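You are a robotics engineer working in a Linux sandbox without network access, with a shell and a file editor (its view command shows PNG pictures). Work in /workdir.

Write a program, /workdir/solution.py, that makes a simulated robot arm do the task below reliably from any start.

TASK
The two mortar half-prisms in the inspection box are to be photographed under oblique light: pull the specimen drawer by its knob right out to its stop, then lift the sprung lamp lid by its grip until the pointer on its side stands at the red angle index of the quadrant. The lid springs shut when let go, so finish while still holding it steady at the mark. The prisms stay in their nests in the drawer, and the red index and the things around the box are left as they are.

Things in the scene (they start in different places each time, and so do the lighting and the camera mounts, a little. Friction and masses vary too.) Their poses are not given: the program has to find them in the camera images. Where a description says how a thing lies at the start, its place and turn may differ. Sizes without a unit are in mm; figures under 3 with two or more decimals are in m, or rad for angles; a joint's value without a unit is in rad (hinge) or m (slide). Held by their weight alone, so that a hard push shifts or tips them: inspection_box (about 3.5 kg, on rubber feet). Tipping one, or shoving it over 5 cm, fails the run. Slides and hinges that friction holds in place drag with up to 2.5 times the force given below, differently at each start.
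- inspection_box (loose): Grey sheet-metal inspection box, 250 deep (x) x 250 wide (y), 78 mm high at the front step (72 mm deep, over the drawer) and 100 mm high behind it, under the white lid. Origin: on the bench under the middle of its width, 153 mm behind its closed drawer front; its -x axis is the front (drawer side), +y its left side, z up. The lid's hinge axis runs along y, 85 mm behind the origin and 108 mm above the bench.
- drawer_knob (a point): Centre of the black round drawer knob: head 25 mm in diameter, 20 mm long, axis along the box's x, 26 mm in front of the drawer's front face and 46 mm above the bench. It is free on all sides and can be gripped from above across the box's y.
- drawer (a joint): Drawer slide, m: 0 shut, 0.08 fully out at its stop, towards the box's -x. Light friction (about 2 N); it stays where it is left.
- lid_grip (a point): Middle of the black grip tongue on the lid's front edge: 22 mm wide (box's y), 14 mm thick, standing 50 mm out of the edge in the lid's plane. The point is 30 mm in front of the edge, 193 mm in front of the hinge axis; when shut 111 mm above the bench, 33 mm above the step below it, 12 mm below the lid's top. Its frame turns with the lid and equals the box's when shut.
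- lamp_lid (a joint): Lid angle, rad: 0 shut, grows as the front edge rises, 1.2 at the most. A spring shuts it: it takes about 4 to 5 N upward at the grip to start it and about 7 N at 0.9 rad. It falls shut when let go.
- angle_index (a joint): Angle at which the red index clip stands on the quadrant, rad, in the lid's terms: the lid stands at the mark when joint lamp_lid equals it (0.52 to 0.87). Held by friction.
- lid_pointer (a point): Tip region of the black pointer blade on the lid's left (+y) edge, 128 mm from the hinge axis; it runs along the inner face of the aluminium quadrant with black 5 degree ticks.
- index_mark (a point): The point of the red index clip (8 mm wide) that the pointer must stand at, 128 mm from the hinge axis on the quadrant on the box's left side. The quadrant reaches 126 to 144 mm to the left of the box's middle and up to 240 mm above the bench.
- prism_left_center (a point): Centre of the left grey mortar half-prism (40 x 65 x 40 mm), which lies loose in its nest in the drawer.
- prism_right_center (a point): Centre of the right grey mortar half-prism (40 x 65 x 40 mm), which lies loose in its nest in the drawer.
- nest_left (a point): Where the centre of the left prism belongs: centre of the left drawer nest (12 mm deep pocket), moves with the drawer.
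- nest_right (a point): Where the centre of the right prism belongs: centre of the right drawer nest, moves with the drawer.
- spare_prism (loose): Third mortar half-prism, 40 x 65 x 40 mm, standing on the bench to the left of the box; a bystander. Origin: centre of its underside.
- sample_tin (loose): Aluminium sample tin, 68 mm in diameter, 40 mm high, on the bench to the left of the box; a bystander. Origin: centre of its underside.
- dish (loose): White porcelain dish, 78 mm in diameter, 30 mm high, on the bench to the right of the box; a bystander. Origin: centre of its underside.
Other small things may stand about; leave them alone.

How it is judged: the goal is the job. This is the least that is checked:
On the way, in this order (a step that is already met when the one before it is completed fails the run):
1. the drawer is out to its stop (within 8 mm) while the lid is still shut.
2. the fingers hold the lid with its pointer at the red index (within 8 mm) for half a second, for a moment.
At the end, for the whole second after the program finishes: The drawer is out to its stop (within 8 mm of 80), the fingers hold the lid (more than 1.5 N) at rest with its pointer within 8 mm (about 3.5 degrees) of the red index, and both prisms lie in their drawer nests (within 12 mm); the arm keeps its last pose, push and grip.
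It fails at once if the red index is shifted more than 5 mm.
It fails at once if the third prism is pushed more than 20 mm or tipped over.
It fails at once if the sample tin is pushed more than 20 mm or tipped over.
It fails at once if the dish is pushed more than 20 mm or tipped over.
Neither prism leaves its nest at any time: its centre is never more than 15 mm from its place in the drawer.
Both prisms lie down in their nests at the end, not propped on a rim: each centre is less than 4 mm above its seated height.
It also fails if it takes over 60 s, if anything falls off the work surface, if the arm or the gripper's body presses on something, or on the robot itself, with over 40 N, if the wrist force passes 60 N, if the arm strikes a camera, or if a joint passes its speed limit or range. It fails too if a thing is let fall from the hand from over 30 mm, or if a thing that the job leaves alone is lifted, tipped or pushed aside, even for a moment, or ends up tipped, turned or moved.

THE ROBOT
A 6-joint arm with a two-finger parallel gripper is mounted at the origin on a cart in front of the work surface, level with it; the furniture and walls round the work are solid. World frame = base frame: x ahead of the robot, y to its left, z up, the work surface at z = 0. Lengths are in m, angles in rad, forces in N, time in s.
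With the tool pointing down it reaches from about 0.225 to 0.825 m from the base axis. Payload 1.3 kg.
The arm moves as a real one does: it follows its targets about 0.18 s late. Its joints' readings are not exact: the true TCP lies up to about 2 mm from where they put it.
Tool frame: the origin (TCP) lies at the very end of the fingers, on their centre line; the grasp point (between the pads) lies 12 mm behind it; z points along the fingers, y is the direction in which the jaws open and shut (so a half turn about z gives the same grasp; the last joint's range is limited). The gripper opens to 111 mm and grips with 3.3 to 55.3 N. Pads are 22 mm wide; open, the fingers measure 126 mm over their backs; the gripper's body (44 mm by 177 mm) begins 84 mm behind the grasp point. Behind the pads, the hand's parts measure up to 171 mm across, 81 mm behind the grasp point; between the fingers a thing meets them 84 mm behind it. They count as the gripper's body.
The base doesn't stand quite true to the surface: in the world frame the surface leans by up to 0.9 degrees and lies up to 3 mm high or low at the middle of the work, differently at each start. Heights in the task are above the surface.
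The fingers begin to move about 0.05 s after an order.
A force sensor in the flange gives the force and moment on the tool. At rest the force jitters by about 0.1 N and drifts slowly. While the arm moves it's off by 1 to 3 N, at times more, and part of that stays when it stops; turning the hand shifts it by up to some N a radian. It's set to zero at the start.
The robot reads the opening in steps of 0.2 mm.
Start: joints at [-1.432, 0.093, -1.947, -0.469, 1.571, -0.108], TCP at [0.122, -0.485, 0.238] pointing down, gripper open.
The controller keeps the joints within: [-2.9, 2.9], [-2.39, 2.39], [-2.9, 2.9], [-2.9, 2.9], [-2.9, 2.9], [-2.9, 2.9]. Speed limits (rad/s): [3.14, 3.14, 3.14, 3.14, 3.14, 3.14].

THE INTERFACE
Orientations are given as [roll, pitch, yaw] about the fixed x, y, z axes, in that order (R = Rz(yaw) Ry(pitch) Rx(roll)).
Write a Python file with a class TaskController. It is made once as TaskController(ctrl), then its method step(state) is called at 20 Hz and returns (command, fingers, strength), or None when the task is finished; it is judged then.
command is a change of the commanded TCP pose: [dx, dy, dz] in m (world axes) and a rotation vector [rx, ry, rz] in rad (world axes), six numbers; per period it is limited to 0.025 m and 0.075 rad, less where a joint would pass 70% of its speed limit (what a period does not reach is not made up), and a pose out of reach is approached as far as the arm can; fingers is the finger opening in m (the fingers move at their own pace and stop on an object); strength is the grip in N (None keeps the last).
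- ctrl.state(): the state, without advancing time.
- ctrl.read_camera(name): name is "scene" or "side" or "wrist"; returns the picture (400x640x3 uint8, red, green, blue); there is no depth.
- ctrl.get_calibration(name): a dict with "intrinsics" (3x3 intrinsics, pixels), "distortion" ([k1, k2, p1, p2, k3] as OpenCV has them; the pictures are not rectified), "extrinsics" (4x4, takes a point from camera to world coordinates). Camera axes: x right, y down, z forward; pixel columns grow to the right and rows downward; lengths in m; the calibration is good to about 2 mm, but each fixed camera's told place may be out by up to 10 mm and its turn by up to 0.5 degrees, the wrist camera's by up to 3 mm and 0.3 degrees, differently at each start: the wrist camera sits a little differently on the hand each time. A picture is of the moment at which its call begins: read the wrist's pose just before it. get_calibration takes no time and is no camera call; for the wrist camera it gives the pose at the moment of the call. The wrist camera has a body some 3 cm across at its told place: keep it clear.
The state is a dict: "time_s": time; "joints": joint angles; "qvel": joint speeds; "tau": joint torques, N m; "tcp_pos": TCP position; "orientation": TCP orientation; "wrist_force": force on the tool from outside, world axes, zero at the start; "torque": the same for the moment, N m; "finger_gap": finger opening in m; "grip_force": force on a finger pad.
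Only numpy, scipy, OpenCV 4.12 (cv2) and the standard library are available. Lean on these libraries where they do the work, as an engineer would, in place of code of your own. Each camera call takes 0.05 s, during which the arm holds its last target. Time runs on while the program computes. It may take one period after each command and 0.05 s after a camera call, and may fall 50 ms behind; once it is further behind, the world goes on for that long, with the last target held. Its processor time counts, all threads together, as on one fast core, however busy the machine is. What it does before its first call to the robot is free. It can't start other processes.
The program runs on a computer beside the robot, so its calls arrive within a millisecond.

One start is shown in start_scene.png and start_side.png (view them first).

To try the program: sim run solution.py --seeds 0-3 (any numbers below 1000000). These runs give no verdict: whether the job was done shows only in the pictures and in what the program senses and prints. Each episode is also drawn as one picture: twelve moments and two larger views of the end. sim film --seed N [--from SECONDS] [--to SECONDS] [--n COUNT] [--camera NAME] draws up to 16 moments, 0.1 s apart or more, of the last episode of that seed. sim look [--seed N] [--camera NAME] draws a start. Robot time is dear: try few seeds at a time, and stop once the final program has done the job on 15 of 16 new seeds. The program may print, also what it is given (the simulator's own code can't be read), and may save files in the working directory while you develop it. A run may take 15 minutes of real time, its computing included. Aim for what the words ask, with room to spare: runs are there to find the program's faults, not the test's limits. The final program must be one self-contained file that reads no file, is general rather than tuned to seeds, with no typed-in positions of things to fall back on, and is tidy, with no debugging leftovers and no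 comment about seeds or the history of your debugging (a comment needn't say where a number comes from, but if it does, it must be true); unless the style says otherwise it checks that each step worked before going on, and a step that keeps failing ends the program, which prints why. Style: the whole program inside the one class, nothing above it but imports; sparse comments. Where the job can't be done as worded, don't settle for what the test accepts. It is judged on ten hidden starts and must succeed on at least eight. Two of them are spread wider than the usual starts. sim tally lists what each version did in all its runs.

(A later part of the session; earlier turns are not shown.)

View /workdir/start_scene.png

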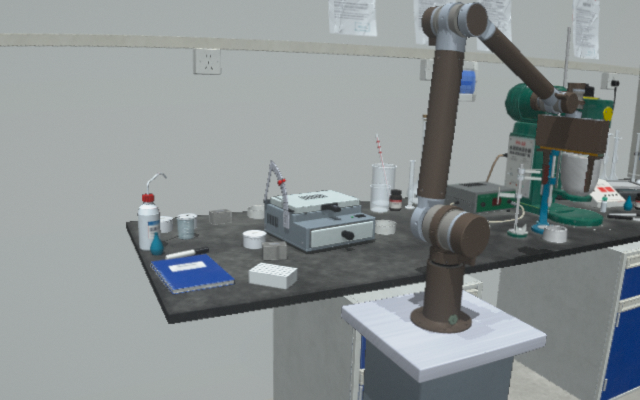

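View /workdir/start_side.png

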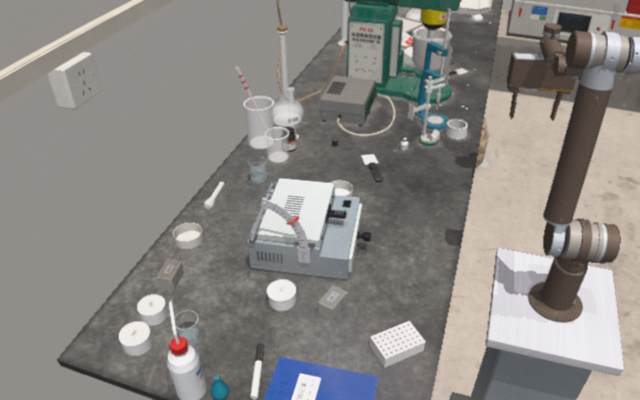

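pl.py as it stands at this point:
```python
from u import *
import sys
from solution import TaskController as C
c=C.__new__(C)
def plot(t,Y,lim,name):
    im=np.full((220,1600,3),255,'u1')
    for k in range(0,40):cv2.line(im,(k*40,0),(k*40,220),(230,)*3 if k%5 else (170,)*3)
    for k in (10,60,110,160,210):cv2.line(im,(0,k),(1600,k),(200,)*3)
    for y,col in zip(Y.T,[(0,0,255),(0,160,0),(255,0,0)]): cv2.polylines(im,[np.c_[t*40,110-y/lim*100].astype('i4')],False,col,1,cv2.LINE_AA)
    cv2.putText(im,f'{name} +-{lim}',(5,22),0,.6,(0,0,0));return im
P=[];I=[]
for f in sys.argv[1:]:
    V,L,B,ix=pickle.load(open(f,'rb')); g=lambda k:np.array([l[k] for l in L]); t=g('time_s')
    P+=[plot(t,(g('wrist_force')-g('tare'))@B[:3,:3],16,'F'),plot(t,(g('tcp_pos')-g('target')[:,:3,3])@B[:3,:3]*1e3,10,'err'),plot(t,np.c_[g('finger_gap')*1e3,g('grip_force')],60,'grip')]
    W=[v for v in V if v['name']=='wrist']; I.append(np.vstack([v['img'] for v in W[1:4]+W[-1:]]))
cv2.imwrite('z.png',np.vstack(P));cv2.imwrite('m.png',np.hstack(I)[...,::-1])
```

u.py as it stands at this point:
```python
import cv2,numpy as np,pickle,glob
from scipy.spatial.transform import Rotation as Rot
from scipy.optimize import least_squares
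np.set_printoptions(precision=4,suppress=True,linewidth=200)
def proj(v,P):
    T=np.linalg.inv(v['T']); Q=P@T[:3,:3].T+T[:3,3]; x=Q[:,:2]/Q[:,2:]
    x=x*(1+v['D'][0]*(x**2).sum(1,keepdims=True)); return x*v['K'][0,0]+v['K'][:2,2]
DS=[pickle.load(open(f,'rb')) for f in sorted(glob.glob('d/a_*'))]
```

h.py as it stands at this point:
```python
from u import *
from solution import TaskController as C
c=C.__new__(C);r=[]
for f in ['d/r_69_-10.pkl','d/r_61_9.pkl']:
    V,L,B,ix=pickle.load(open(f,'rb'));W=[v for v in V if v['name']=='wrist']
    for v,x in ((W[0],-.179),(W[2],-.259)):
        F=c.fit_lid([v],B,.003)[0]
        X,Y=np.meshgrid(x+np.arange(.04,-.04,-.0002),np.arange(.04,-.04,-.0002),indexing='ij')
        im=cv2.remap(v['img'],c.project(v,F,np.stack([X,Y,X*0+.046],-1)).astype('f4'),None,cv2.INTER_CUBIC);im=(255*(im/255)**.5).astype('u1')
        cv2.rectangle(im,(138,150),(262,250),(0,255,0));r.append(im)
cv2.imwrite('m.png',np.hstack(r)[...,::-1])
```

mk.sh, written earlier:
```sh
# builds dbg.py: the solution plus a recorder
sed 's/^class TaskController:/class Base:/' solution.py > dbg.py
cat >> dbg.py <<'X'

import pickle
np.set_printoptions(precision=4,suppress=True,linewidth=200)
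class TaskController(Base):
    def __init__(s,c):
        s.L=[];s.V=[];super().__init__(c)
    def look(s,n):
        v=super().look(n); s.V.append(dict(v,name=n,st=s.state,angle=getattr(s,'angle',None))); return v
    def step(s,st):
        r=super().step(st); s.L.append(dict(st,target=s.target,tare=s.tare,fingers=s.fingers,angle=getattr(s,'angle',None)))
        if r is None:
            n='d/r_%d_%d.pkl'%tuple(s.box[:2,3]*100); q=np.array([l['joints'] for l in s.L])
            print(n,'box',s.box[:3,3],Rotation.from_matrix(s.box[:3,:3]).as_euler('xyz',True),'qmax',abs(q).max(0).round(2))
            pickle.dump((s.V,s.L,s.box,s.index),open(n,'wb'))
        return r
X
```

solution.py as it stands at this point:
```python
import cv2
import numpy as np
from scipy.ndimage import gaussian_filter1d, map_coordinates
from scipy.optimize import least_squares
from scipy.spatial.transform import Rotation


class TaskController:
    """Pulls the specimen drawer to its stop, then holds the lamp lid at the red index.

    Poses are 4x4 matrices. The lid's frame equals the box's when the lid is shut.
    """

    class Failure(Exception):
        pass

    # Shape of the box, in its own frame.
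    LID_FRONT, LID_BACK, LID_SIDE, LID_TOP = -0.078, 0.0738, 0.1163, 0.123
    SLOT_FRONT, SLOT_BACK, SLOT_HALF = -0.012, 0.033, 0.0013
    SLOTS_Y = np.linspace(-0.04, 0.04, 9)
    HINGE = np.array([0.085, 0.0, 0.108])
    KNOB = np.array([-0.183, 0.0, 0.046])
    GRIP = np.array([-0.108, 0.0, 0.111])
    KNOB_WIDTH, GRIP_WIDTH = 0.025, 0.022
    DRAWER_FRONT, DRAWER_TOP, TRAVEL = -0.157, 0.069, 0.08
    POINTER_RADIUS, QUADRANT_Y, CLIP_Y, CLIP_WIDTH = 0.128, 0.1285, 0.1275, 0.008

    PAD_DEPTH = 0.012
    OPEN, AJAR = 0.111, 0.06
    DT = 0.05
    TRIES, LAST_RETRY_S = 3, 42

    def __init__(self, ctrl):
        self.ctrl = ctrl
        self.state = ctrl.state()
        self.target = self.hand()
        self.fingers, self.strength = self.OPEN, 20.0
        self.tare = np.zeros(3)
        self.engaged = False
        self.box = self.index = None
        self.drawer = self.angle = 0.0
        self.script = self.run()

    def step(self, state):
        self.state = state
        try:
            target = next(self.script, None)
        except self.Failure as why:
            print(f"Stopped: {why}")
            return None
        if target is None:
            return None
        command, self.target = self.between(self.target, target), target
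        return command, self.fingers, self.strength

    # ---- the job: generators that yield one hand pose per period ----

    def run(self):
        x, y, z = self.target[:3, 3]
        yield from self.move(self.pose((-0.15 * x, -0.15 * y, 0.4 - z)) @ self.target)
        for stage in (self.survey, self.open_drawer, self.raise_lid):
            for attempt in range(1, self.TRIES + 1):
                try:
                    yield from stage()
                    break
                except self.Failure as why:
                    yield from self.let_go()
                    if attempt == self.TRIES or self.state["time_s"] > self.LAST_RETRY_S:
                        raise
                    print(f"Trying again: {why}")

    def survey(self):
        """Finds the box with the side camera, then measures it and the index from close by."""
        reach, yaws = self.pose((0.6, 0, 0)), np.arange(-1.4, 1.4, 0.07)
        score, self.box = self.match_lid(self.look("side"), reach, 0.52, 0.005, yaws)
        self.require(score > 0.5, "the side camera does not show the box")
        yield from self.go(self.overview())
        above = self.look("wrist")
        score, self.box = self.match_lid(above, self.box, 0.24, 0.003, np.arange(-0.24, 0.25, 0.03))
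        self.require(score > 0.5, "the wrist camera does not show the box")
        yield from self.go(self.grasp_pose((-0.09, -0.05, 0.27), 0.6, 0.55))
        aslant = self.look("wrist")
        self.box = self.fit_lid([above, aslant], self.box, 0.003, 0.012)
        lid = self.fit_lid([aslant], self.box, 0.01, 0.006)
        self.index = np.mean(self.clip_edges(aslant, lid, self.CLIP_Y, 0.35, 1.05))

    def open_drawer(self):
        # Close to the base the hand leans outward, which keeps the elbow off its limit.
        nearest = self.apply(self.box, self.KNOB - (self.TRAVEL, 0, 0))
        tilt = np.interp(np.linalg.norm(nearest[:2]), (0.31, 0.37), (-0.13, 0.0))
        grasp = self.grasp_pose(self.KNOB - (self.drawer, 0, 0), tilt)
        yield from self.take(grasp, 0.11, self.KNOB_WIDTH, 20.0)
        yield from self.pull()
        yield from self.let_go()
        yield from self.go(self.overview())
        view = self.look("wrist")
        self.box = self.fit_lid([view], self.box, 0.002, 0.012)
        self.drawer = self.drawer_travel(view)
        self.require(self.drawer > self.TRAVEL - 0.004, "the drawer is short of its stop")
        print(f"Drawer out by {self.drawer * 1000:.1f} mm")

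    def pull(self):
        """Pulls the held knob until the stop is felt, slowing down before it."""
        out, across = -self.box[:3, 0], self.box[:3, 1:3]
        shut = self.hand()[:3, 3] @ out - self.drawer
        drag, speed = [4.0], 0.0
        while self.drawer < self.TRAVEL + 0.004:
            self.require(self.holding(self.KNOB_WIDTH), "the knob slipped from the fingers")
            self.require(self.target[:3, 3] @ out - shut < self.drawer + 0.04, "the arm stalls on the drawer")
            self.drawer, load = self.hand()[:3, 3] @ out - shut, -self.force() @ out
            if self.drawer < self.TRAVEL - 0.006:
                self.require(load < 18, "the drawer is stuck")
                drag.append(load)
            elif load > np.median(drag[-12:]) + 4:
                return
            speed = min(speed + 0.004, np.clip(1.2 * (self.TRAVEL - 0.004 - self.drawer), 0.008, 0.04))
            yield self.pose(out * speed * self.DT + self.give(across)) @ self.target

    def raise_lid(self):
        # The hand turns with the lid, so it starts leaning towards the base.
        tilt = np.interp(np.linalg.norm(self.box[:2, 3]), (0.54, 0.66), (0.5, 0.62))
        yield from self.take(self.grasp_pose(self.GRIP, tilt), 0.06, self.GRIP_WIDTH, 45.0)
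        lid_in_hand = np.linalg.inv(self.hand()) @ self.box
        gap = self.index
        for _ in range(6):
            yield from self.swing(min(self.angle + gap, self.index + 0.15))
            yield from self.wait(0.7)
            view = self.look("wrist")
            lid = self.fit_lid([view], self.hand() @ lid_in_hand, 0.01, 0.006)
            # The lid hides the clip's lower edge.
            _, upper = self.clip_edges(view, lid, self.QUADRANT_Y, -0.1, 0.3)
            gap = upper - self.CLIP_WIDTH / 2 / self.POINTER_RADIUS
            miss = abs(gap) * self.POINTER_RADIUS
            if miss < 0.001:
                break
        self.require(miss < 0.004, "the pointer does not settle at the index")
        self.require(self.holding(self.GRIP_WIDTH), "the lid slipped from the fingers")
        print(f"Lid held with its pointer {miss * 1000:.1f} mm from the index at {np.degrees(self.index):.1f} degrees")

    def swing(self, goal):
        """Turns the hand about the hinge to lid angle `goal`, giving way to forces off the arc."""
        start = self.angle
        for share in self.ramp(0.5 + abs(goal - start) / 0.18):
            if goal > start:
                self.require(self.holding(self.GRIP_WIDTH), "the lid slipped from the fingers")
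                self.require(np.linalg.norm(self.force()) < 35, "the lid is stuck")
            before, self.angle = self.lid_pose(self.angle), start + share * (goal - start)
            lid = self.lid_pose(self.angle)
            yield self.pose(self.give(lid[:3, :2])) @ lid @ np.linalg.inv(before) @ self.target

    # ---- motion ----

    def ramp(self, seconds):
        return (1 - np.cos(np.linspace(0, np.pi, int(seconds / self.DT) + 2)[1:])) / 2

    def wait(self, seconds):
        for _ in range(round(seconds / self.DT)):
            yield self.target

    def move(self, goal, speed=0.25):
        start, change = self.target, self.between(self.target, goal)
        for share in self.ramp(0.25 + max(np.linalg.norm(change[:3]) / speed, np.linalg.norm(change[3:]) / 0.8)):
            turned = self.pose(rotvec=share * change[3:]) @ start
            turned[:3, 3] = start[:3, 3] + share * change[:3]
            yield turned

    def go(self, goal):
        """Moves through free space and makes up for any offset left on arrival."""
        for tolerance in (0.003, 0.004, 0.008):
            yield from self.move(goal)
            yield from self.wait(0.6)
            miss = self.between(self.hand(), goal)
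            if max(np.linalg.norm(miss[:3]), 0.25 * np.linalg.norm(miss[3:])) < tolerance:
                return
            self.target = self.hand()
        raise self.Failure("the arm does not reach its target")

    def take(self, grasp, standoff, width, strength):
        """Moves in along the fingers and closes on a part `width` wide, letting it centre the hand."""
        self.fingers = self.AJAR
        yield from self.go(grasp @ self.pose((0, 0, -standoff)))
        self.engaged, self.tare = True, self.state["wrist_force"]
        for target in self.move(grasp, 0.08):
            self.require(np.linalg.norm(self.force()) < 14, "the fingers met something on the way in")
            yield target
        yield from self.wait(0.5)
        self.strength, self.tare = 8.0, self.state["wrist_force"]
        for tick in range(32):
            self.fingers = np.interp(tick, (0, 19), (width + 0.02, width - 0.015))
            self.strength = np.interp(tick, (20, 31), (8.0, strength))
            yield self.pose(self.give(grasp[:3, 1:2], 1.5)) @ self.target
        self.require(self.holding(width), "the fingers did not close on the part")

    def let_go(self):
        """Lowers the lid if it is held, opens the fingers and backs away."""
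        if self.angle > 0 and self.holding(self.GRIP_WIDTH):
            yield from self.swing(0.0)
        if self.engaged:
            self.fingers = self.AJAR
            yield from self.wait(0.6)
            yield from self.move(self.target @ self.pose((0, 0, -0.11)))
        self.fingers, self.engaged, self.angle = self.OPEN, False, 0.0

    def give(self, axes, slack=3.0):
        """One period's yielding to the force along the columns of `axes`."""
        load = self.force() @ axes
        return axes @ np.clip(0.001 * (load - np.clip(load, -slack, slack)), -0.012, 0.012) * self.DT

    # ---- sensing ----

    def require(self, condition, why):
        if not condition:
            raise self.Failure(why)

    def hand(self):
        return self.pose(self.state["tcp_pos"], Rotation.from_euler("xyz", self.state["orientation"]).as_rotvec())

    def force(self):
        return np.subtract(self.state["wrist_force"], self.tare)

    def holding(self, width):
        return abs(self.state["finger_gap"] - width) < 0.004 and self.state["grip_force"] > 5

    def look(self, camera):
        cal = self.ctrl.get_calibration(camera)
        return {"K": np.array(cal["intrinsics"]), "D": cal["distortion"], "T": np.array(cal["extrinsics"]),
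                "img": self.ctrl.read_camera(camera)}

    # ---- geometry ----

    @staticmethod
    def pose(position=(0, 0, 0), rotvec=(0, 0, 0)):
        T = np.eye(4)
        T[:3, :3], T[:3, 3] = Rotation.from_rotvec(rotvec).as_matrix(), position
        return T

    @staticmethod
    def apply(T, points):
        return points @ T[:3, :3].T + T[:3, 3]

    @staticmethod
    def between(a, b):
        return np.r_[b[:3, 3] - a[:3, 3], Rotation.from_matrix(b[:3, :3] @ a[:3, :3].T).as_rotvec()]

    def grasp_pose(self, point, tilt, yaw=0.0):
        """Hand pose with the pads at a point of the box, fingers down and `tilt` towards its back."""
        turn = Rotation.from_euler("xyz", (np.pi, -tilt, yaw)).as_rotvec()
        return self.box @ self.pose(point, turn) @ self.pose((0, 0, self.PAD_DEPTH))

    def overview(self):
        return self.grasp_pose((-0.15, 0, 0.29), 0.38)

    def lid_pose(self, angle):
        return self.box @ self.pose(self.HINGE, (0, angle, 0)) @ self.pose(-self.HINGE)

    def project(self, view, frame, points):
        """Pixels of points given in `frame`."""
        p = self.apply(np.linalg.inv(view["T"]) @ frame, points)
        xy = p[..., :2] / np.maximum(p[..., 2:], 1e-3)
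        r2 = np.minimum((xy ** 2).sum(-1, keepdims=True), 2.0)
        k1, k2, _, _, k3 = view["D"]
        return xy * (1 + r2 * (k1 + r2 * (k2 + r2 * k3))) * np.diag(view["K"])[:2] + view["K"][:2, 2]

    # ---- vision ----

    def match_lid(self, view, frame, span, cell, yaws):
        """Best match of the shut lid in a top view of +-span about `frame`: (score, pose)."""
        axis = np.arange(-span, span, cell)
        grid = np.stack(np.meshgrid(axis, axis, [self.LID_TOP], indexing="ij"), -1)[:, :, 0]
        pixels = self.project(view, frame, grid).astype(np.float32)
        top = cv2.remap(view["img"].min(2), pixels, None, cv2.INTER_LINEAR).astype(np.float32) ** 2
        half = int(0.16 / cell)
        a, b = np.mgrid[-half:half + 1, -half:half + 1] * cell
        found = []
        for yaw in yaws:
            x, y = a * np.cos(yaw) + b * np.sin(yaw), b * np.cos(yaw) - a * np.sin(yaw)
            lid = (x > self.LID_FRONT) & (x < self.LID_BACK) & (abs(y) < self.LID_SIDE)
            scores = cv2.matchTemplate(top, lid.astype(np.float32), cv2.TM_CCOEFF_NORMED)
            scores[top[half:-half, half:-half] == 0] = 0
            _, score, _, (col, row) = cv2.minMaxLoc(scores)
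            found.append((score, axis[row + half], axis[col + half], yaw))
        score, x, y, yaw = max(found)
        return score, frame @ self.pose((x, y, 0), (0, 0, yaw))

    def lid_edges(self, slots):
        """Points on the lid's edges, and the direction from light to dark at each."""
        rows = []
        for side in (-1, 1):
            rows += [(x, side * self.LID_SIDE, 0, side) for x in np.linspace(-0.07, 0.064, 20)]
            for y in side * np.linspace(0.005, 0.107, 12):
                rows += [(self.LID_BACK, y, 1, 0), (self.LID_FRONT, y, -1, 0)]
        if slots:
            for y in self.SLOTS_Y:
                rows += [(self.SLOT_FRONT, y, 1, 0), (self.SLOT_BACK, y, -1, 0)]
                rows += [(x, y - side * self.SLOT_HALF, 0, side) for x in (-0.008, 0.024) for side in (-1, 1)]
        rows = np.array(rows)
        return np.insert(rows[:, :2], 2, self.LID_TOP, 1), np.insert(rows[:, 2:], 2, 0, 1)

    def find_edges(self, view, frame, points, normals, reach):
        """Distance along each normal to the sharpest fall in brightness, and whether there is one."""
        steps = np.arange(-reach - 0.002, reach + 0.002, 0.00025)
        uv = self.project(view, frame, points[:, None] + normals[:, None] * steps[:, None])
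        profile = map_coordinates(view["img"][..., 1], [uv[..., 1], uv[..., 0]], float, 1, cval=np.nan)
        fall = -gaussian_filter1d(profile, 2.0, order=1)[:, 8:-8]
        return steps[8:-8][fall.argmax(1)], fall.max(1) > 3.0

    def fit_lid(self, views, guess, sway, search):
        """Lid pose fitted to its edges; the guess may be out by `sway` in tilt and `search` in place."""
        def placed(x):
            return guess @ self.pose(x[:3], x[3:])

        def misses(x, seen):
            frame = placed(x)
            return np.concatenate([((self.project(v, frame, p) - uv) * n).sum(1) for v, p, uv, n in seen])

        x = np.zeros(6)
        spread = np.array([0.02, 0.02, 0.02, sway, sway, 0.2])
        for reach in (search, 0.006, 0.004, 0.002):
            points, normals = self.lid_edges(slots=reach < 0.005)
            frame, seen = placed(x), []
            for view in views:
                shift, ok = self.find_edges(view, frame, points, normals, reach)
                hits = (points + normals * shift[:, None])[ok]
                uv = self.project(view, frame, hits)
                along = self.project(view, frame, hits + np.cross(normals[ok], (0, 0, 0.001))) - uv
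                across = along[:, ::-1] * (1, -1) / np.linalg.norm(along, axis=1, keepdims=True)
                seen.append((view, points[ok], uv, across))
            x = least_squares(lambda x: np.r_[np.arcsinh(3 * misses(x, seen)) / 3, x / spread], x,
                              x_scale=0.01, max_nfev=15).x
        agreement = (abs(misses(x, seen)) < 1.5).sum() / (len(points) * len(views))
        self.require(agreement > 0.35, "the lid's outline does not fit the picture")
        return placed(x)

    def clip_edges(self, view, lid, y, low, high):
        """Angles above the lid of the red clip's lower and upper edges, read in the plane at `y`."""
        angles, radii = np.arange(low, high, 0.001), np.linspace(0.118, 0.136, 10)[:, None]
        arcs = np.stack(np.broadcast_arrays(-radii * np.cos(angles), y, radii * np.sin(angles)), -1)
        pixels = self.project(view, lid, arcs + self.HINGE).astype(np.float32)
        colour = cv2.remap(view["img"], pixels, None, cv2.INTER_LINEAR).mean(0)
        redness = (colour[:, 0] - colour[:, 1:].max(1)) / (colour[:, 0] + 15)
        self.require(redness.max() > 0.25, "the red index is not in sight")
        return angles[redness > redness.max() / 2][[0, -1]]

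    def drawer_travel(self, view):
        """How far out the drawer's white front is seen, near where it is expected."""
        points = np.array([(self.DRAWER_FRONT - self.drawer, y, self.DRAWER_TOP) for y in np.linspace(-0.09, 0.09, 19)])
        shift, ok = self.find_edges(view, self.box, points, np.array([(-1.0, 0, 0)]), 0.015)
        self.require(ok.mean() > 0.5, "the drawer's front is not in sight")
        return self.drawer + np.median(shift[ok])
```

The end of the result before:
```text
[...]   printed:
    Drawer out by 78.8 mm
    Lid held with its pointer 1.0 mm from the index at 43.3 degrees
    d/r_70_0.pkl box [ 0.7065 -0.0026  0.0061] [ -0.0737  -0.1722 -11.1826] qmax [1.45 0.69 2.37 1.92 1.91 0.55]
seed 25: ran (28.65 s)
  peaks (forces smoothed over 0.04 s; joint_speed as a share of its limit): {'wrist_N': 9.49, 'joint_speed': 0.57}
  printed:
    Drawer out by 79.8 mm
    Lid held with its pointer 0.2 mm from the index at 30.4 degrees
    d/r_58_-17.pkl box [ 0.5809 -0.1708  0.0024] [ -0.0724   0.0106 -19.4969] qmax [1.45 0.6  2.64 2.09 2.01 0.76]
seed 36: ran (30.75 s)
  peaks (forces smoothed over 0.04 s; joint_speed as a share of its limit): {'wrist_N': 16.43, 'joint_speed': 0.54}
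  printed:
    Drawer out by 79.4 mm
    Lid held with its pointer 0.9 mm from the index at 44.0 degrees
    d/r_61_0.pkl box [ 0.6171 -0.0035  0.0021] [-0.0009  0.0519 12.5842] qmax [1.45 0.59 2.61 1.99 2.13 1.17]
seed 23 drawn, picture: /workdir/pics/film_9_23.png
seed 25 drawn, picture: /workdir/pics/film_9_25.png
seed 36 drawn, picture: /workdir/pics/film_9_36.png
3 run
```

```bash
cd /workdir; python3 pl.py d/r_*; sim film --seed 25 --from 9 --to 19 --n 6 --camera side; sim tally
```

View /workdir/z.png

View /workdir/pics/film_9_25.png

```text
picture: /workdir/pics/part_0_25.png
version 1, p0.py: 1 runs, on seeds 0; peak wrist force 2 N, highest fall 0 mm, largest shift of a thing to be left alone 0 mm
version 2, p1.py: 3 runs, on seeds 0-2; peak wrist force 2 N, highest fall 0 mm, largest shift of a thing to be left alone 0 mm
version 3, dbg.py: 2 runs, on seeds 0-1; peak wrist force 16 N, highest fall 0 mm, largest shift of a thing to be left alone 0 mm
version 4, dbg.py: 3 runs, on seeds 23,25,36; peak wrist force 16 N, highest fall 0 mm, largest shift of a thing to be left alone 0 mm
The program as it stands hasn't run.
```

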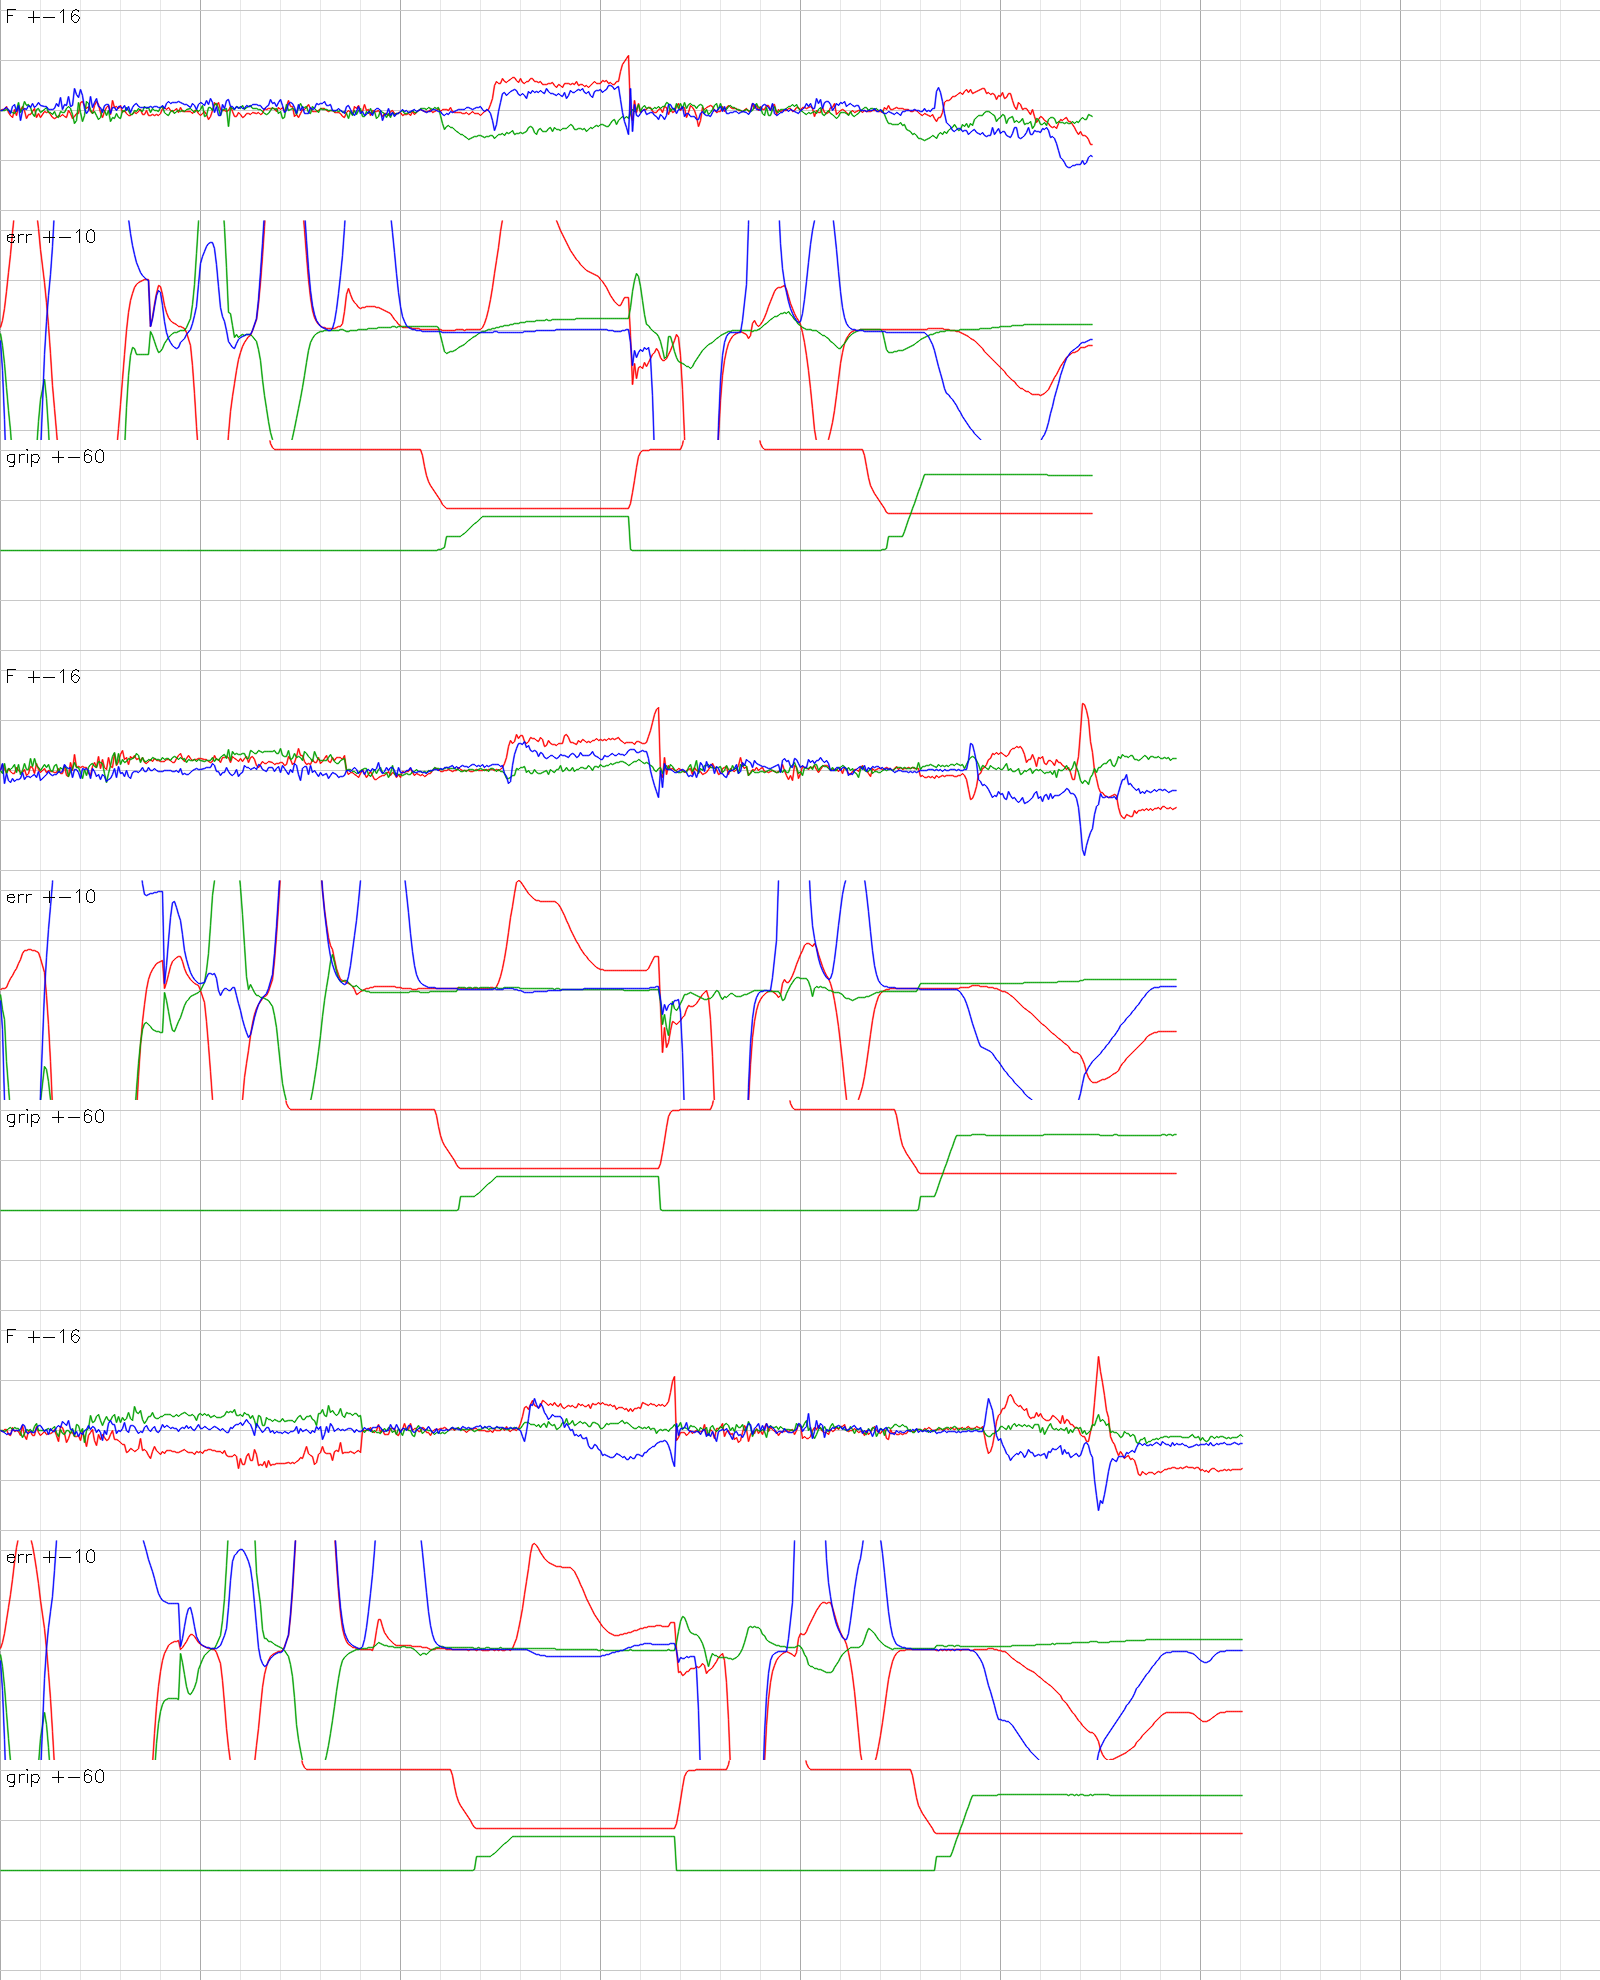

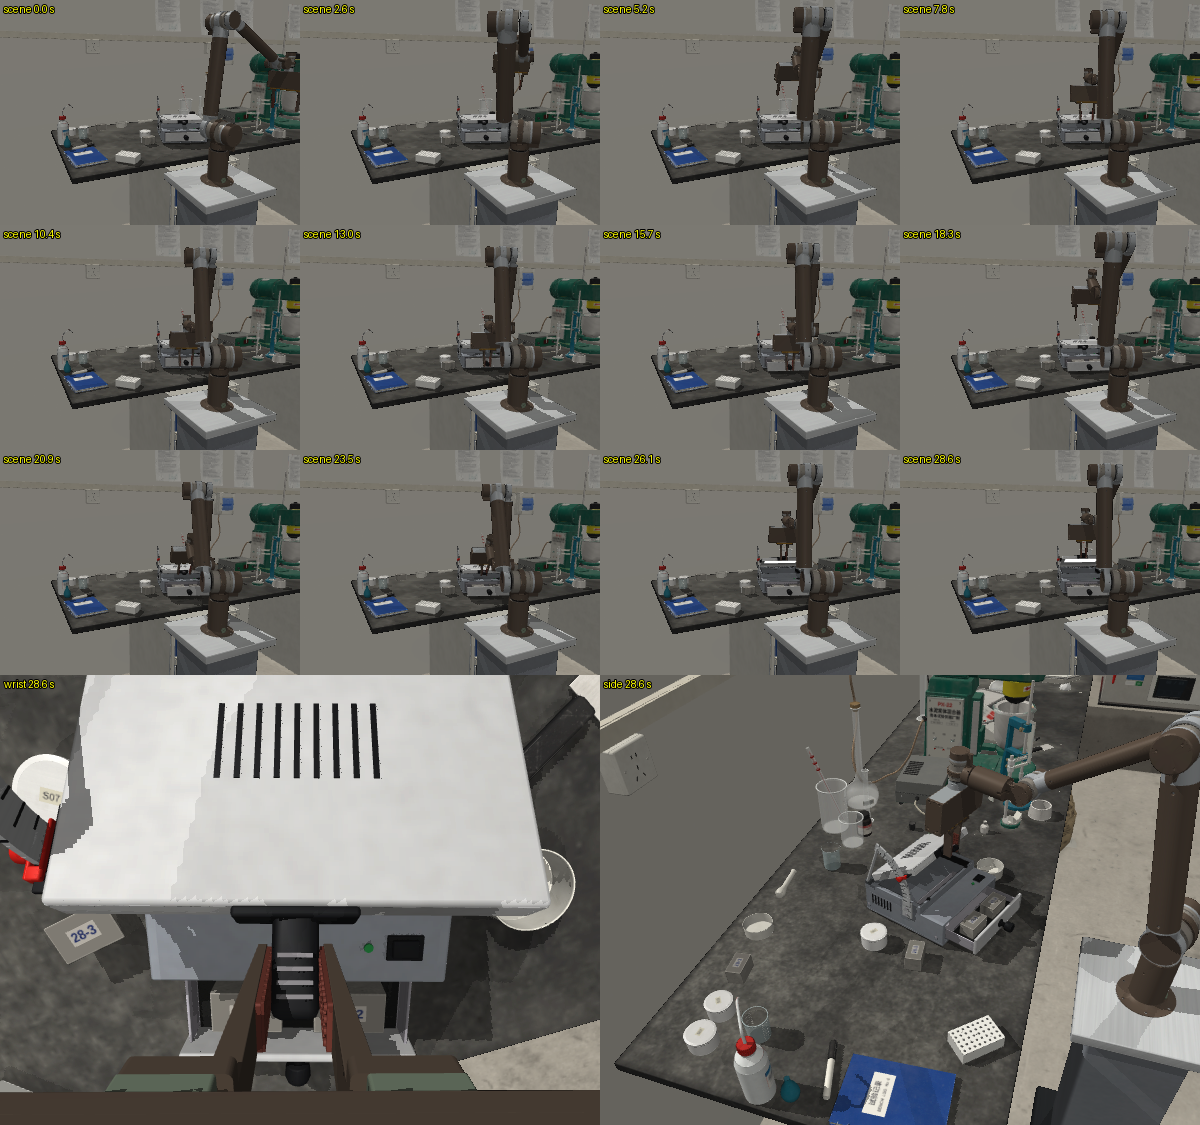

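```bash
cd /workdir; python3 - <<'E'
s=open('solution.py').read()
s=s.replace("            yield from self.wait(0.7)\n","            yield from self.settle()\n")
s=s.replace('''    def move(self''','''    def settle(self):
        yield from self.wait(0.6)
        for _ in range(5):
            before = self.hand()
            yield from self.wait(0.4)
            if np.linalg.norm(self.between(before, self.hand())[:3]) < 0.0001:
                return

    def move(self''')
s=s.replace('''        if self.engaged:
''','''        if self.engaged:
            for _ in range(14):
                yield self.pose(self.give(self.box[:3, :3], 2.5)) @ self.target
''').replace("is held, opens the fingers","is held, eases off, opens the fingers")
s=s.replace("for _ in range(6):\n            yield from self.swing","for _ in range(5):\n            yield from self.swing")
open('solution.py','w').write(s)
E
sed -i 's|^cat >> dbg.py|sed -i "s/^        self.require(agreement/        print(round(agreement,2),end=\\" \\"); self.require(agreement/" dbg.py\ncat >> dbg.py|' mk.sh; sh mk.sh; mv d/r_* old/
sim run dbg.py --seeds 11,21,3
sed 's/^class TaskController(Base)/class Rec(Base)/' dbg.py > inj.py; cat >> inj.py <<'E'
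class TaskController(Rec):
    done=()
    def require(s,c,why):
        if why not in s.done and ((why=="the drawer is stuck" and s.drawer>.02) or (why=="the lid is stuck" and s.angle>.3)):
            s.done+=(why,); c=False; print(s.state['time_s'])
        super().require(c,why)
E
sim run inj.py --seeds 32
```

```text
seed 11: ran (32.5 s)
  peaks (forces smoothed over 0.04 s; joint_speed as a share of its limit): {'wrist_N': 11.37, 'joint_speed': 0.56}
  printed:
    1.0 1.0 1.0 Drawer out by 78.5 mm
    0.68 0.63 Lid held with its pointer 0.0 mm from the index at 33.0 degrees
    d/r_67_-6.pkl box [ 0.6736 -0.065  -0.003 ] [-0.1447 -0.0886 -4.6889] qmax [1.45 0.69 2.47 2.04 2.04 0.83]
seed 21: ran (33.4 s)
  peaks (forces smoothed over 0.04 s; joint_speed as a share of its limit): {'wrist_N': 17.02, 'joint_speed': 0.52}
  printed:
    1.0 1.0 1.0 Drawer out by 80.6 mm
    0.68 0.63 Lid held with its pointer 0.0 mm from the index at 42.9 degrees
    d/r_71_-3.pkl box [ 0.7107 -0.0316  0.0024] [-0.2072  0.1154  3.2327] qmax [1.45 0.69 2.36 1.91 2.07 0.92]
seed 3: ran (32.9 s)
  peaks (forces smoothed over 0.04 s; joint_speed as a share of its limit): {'wrist_N': 11.52, 'joint_speed': 0.45}
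  printed:
    1.0 0.99 1.0 Drawer out by 77.8 mm
    0.59 0.61 Lid held with its pointer 0.3 mm from the index at 32.1 degrees
    d/r_58_3.pkl box [0.5854 0.0316 0.0002] [-0.1088 -0.2482 31.7152] qmax [1.45 0.5  2.59 1.76 2.17 1.54]
seed 3 drawn, picture: /workdir/pics/film_12_3.png
seed 11 drawn, picture: /workdir/pics/film_12_11.png
seed 21 drawn, picture: /workdir/pics/film_12_21.png
3 run
seed 32: ran (52.7 s)
  peaks (forces smoothed over 0.04 s; joint_speed as a share of its limit): {'wrist_N': 16.7, 'joint_speed': 0.57}
  printed:
    0.94 0.87 13.35
    Trying again: the drawer is stuck
    1.0 Drawer out by 77.9 mm
    35.6
    Trying again: the lid is stuck
    0.56 0.61 Lid held with its pointer 0.9 mm from the index at 43.7 degrees
    d/r_60_-1.pkl box [ 0.6051 -0.0161  0.0047] [ 0.0696 -0.1535 -8.2644] qmax [1.45 0.6  2.67 2.1  1.96 0.65]
seed 32 drawn, picture: /workdir/pics/film_13_32.png
1 run
```

```bash
cd /workdir; cat > h.py <<'E'
from u import *
from solution import TaskController as C
c=C.__new__(C);r=[]
for f in sorted(glob.glob('d/r_*'))+sorted(glob.glob('old/r_*')):
    V,L,B,ix=pickle.load(open(f,'rb'));W=[v for v in V if v['name']=='wrist'];o=[];col=[];Fs=[]
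    for v,d in ((W[0],0),(W[2],.08)):
        c.box=F=c.fit_lid([v],B,.02,.006);c.drawer=d;o.append(c.drawer_travel(v));Fs.append(c.apply(F,np.array([0,0,.123])))
        X,Y=np.meshgrid(-.183-d+np.arange(.05,-.025,-.00025),np.arange(.025,-.025,-.00025),indexing='ij')
        im=cv2.remap(v['img'],c.project(v,F,np.stack([X,Y,X*0+.046],-1)).astype('f4'),None,cv2.INTER_CUBIC);im=(255*(im/255)**.5).astype('u1')
        cv2.rectangle(im,(50,160),(150,240),(0,255,0));col.append(im)
    r.append(np.vstack(col))
    p=np.array([l['tcp_pos'] for l in L if l['grip_force']>15 and l['tcp_pos'][2]<.06])@B[:3,0]
    print(f,np.array(o)*1e3,'hand',round((p[0]-p.min())*1e3,1),round((p[0]-p[-1])*1e3,1),'box shift',(Fs[1]-Fs[0])*1e3)
cv2.imwrite('k.png',np.hstack(r)[...,::-1])
E
python3 h.py; python3 pl.py d/r_58_3.pkl d/r_67_-6.pkl
```

View /workdir/k.png

View /workdir/z.png

```text
d/r_58_3.pkl [-10.   79.5] hand 80.1 80.1 box shift [-0.0297 -0.0202 -0.0837]
d/r_60_-1.pkl [-0.75 79.  ] hand 79.7 79.6 box shift [-7.2447  0.5446 -0.0641]
d/r_67_-6.pkl [ 0.   79.25] hand 80.1 80.0 box shift [-0.0681 -0.03    0.0561]
d/r_71_-3.pkl [ 0.   79.75] hand 80.1 80.1 box shift [-0.0238  0.0165  0.0426]
old/r_58_-17.pkl [ 0.25 79.75] hand 80.1 80.1 box shift [-0.1652  0.0842  0.0921]
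old/r_61_0.pkl [ 0.   79.75] hand 80.1 80.1 box shift [ 0.0837  0.0444 -0.0981]
old/r_61_9.pkl [ 0.   79.75] hand 80.1 80.1 box shift [-0.1473  0.0108 -0.0294]
old/r_69_-10.pkl [-0.25 79.75] hand 80.0 80.0 box shift [ 0.1403 -0.1    -0.4302]
old/r_70_0.pkl [-0.25 79.25] hand 80.0 80.0 box shift [-0.0729 -0.0068  0.1187]
```

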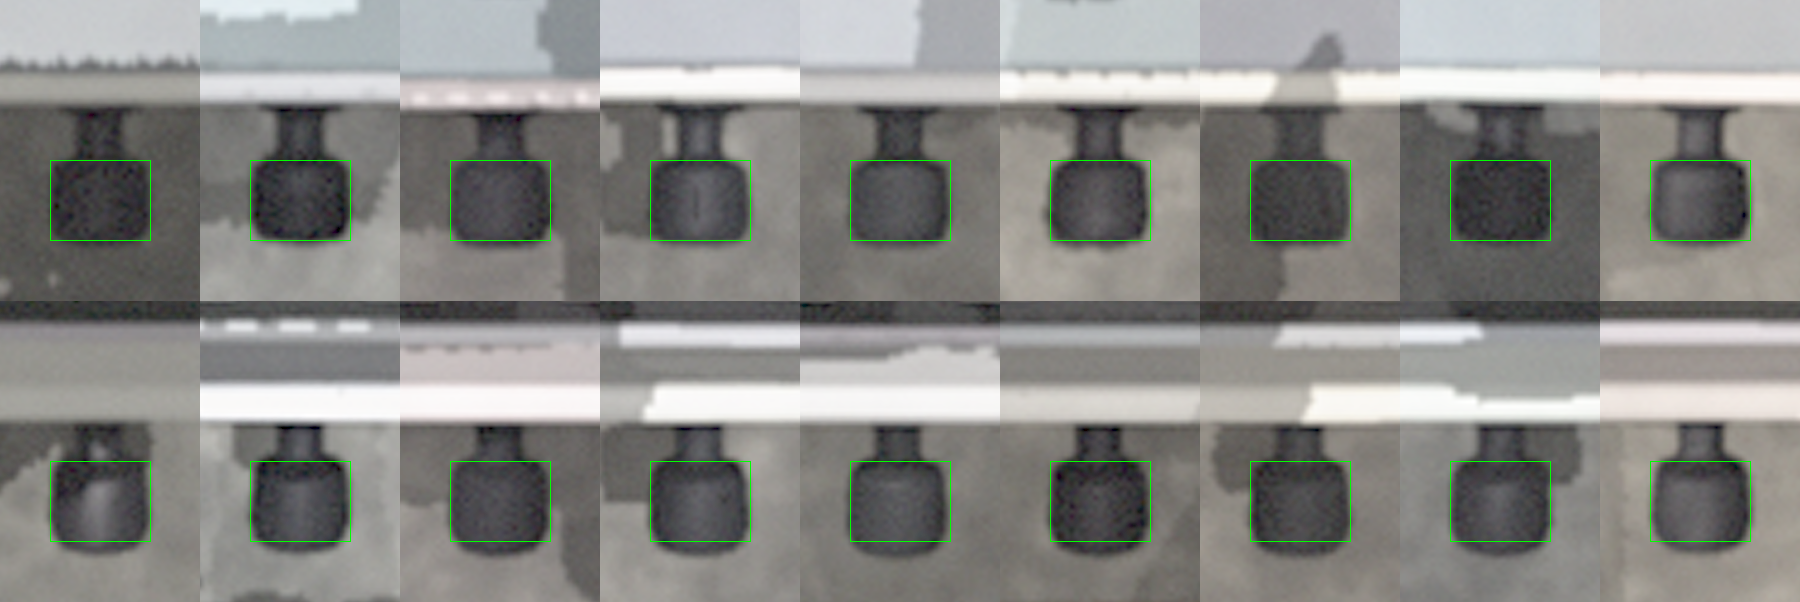

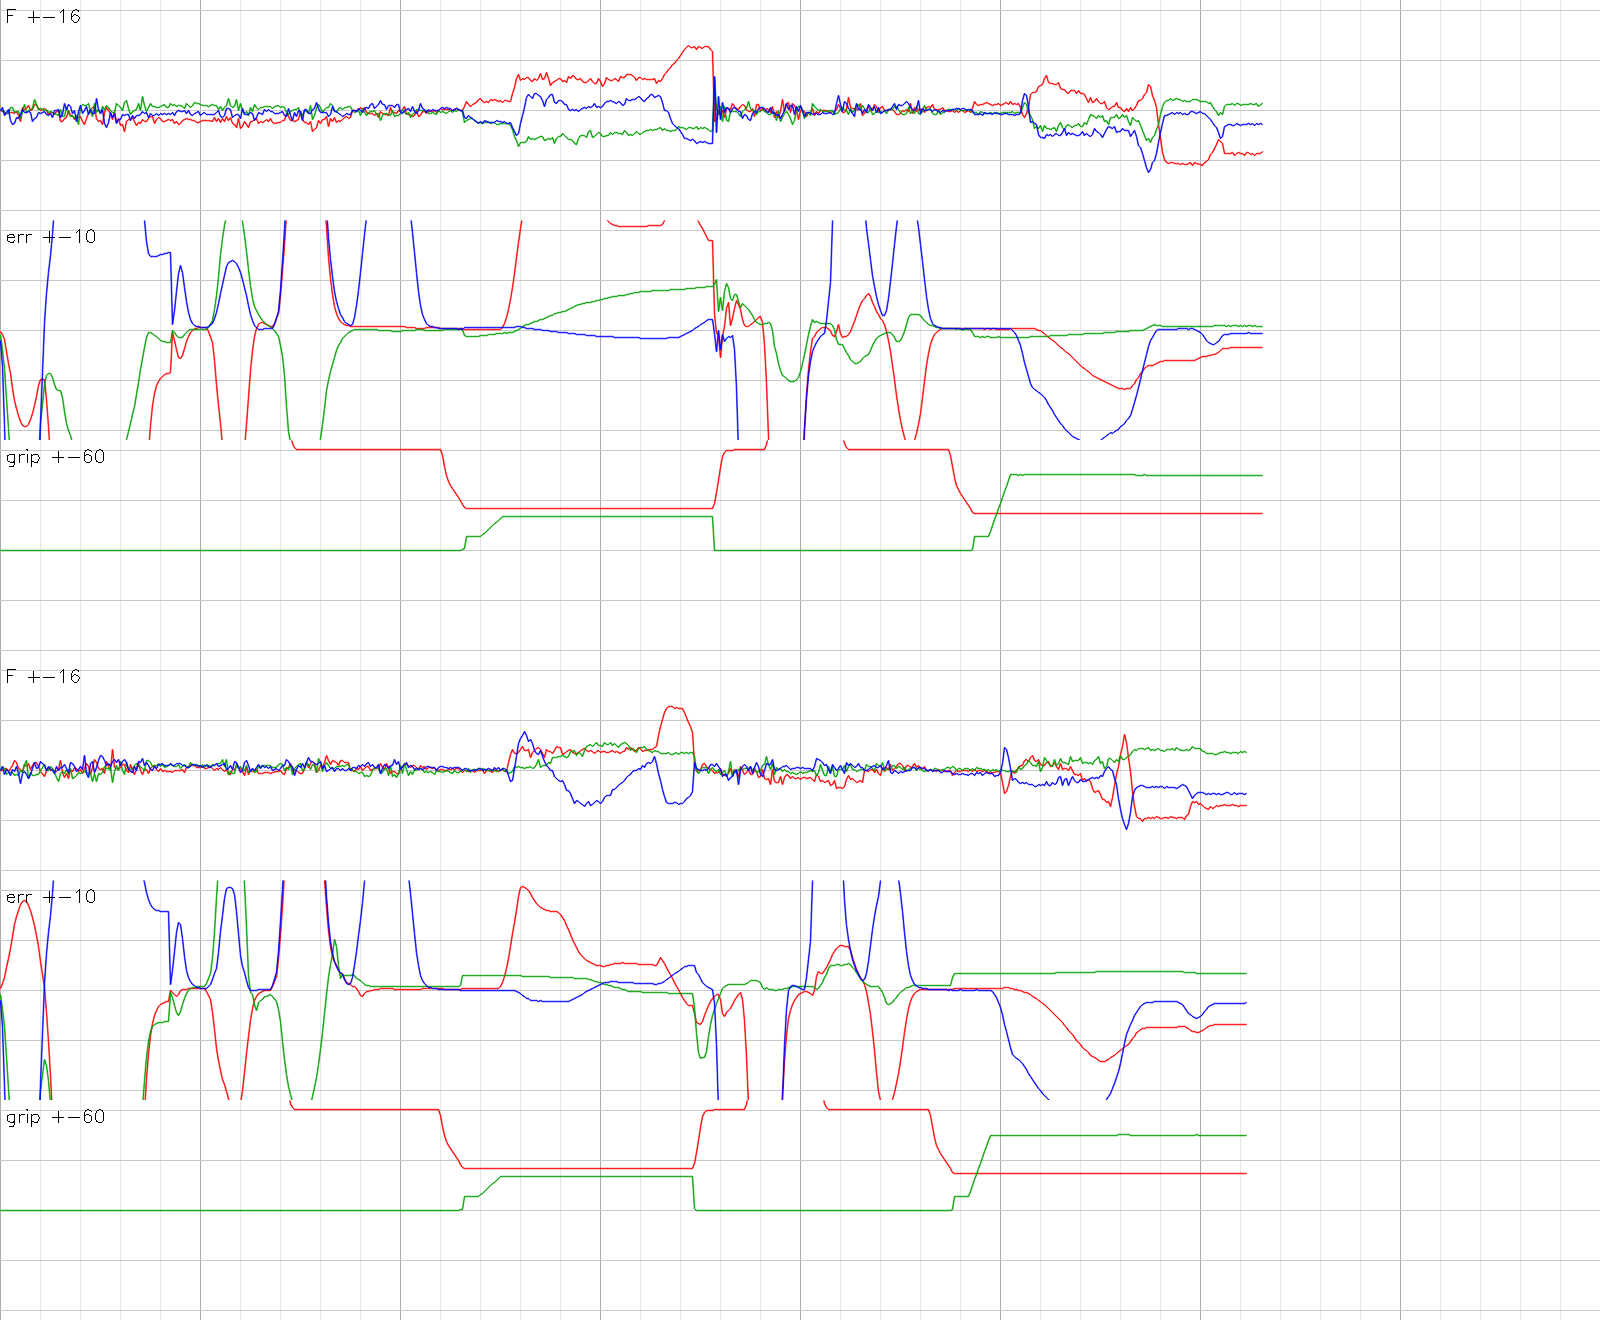

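```bash
cd /workdir; cat > h2.py <<'E'
from u import *
V,L,B,ix=pickle.load(open('d/r_60_-1.pkl','rb'))
G=[l for l in L if l['grip_force']>15 and l['tcp_pos'][2]<.06]
for l in G[::3]: print(round(l['time_s'],2),round((G[0]['tcp_pos']-l['tcp_pos'])@B[:3,0]*1e3,1),((l['wrist_force']-l['tare'])@B[:3,:3]).round(1))
E
python3 h2.py; sim tally | tail -4
```

```text
12.25 0.0 [-1.3 -0.4  1.1]
12.4 0.0 [-1.  -0.8  0.4]
12.55 0.0 [-0.6 -1.1 -0.2]
12.7 0.0 [ 2.2 -1.1 -1.8]
12.85 1.3 [ 2.7 -1.5  2.4]
13.0 4.9 [ 2.4 -2.8  5. ]
13.15 11.6 [ 2.7 -4.4  4.3]
13.3 18.5 [ 2.2 -3.8  2.6]
13.45 24.7 [ 2.2 -4.4  3.4]
13.6 27.3 [ 1.7 -4.4  1.9]
13.75 28.0 [ 1.8 -4.6  1.9]
13.9 28.2 [ 2.1 -4.2  1.8]
14.05 28.2 [ 2.1 -4.3  2.2]
19.85 20.8 [-0.6 -4.8 -0.3]
20.0 20.8 [-0.3 -4.6  0.5]
20.15 20.8 [-0.1 -4.2  0.4]
20.3 21.0 [ 2.3 -4.2 -0.9]
20.45 22.8 [ 2.2 -4.1  4.3]
20.6 28.2 [ 2.6 -2.9  4.5]
20.75 34.9 [ 1.4 -2.6  3.3]
20.9 41.5 [ 2.3 -3.8  1.3]
21.05 47.7 [ 2.1 -1.6  1.2]
21.2 53.5 [ 2.4 -1.1 -0.7]
21.35 58.3 [ 2.4 -0.2 -2. ]
21.5 62.3 [ 2.   0.3 -2.9]
21.65 65.4 [ 2.8  0.4 -3.2]
21.8 67.8 [ 2.2 -0.1 -4.7]
21.95 69.5 [ 2.6  0.8 -4.8]
22.1 70.7 [ 2.4  0.5 -5.2]
22.25 71.6 [ 2.5  0.  -4.8]
22.4 72.4 [ 2.2  0.1 -4. ]
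22.55 72.6 [ 6.   0.7 -7.6]
22.7 72.6 [  9.6   0.7 -11.6]
22.85 73.4 [  9.5   1.1 -12. ]
23.0 74.3 [  8.5   0.7 -11.7]
23.15 74.3 [ 6.9  0.8 -6.4]
23.3 74.3 [ 6.6  0.5 -3.5]
23.45 74.2 [ 8.7  1.  -4.9]
23.6 74.2 [ 8.8  1.1 -6.9]
23.75 74.2 [ 8.8  0.6 -6.5]
23.9 74.2 [ 9.6  0.9 -6.5]
24.05 74.2 [11.   0.9 -7. ]
24.2 74.2 [12.2  0.9 -6.7]
24.35 74.2 [12.9  1.3 -6.8]
24.5 74.6 [12.   0.5 -4.3]
24.65 74.7 [12.8  1.1 -4.4]
24.8 75.7 [12.4  0.9 -4.1]
24.95 76.6 [12.7  0.4 -3.9]
25.1 77.5 [12.6 -0.2 -3.9]
25.25 78.4 [12.6  0.7 -3.9]
25.4 79.4 [13.1  0.7 -3.6]
25.55 79.7 [12.1  0.6 -3.1]
25.7 79.7 [9.4 0.4 0.5]
25.85 79.7 [8.2 0.1 3.2]
26.0 79.6 [6.  0.1 5.8]
version 4, dbg.py: 3 runs, on seeds 23,25,36; peak wrist force 16 N, highest fall 0 mm, largest shift of a thing to be left alone 0 mm
version 5, dbg.py: 3 runs, on seeds 3,11,21; peak wrist force 17 N, highest fall 0 mm, largest shift of a thing to be left alone 1 mm
version 6, inj.py: 1 runs, on seeds 32; peak wrist force 17 N, highest fall 0 mm, largest shift of a thing to be left alone 8 mm
The program as it stands hasn't run.
```

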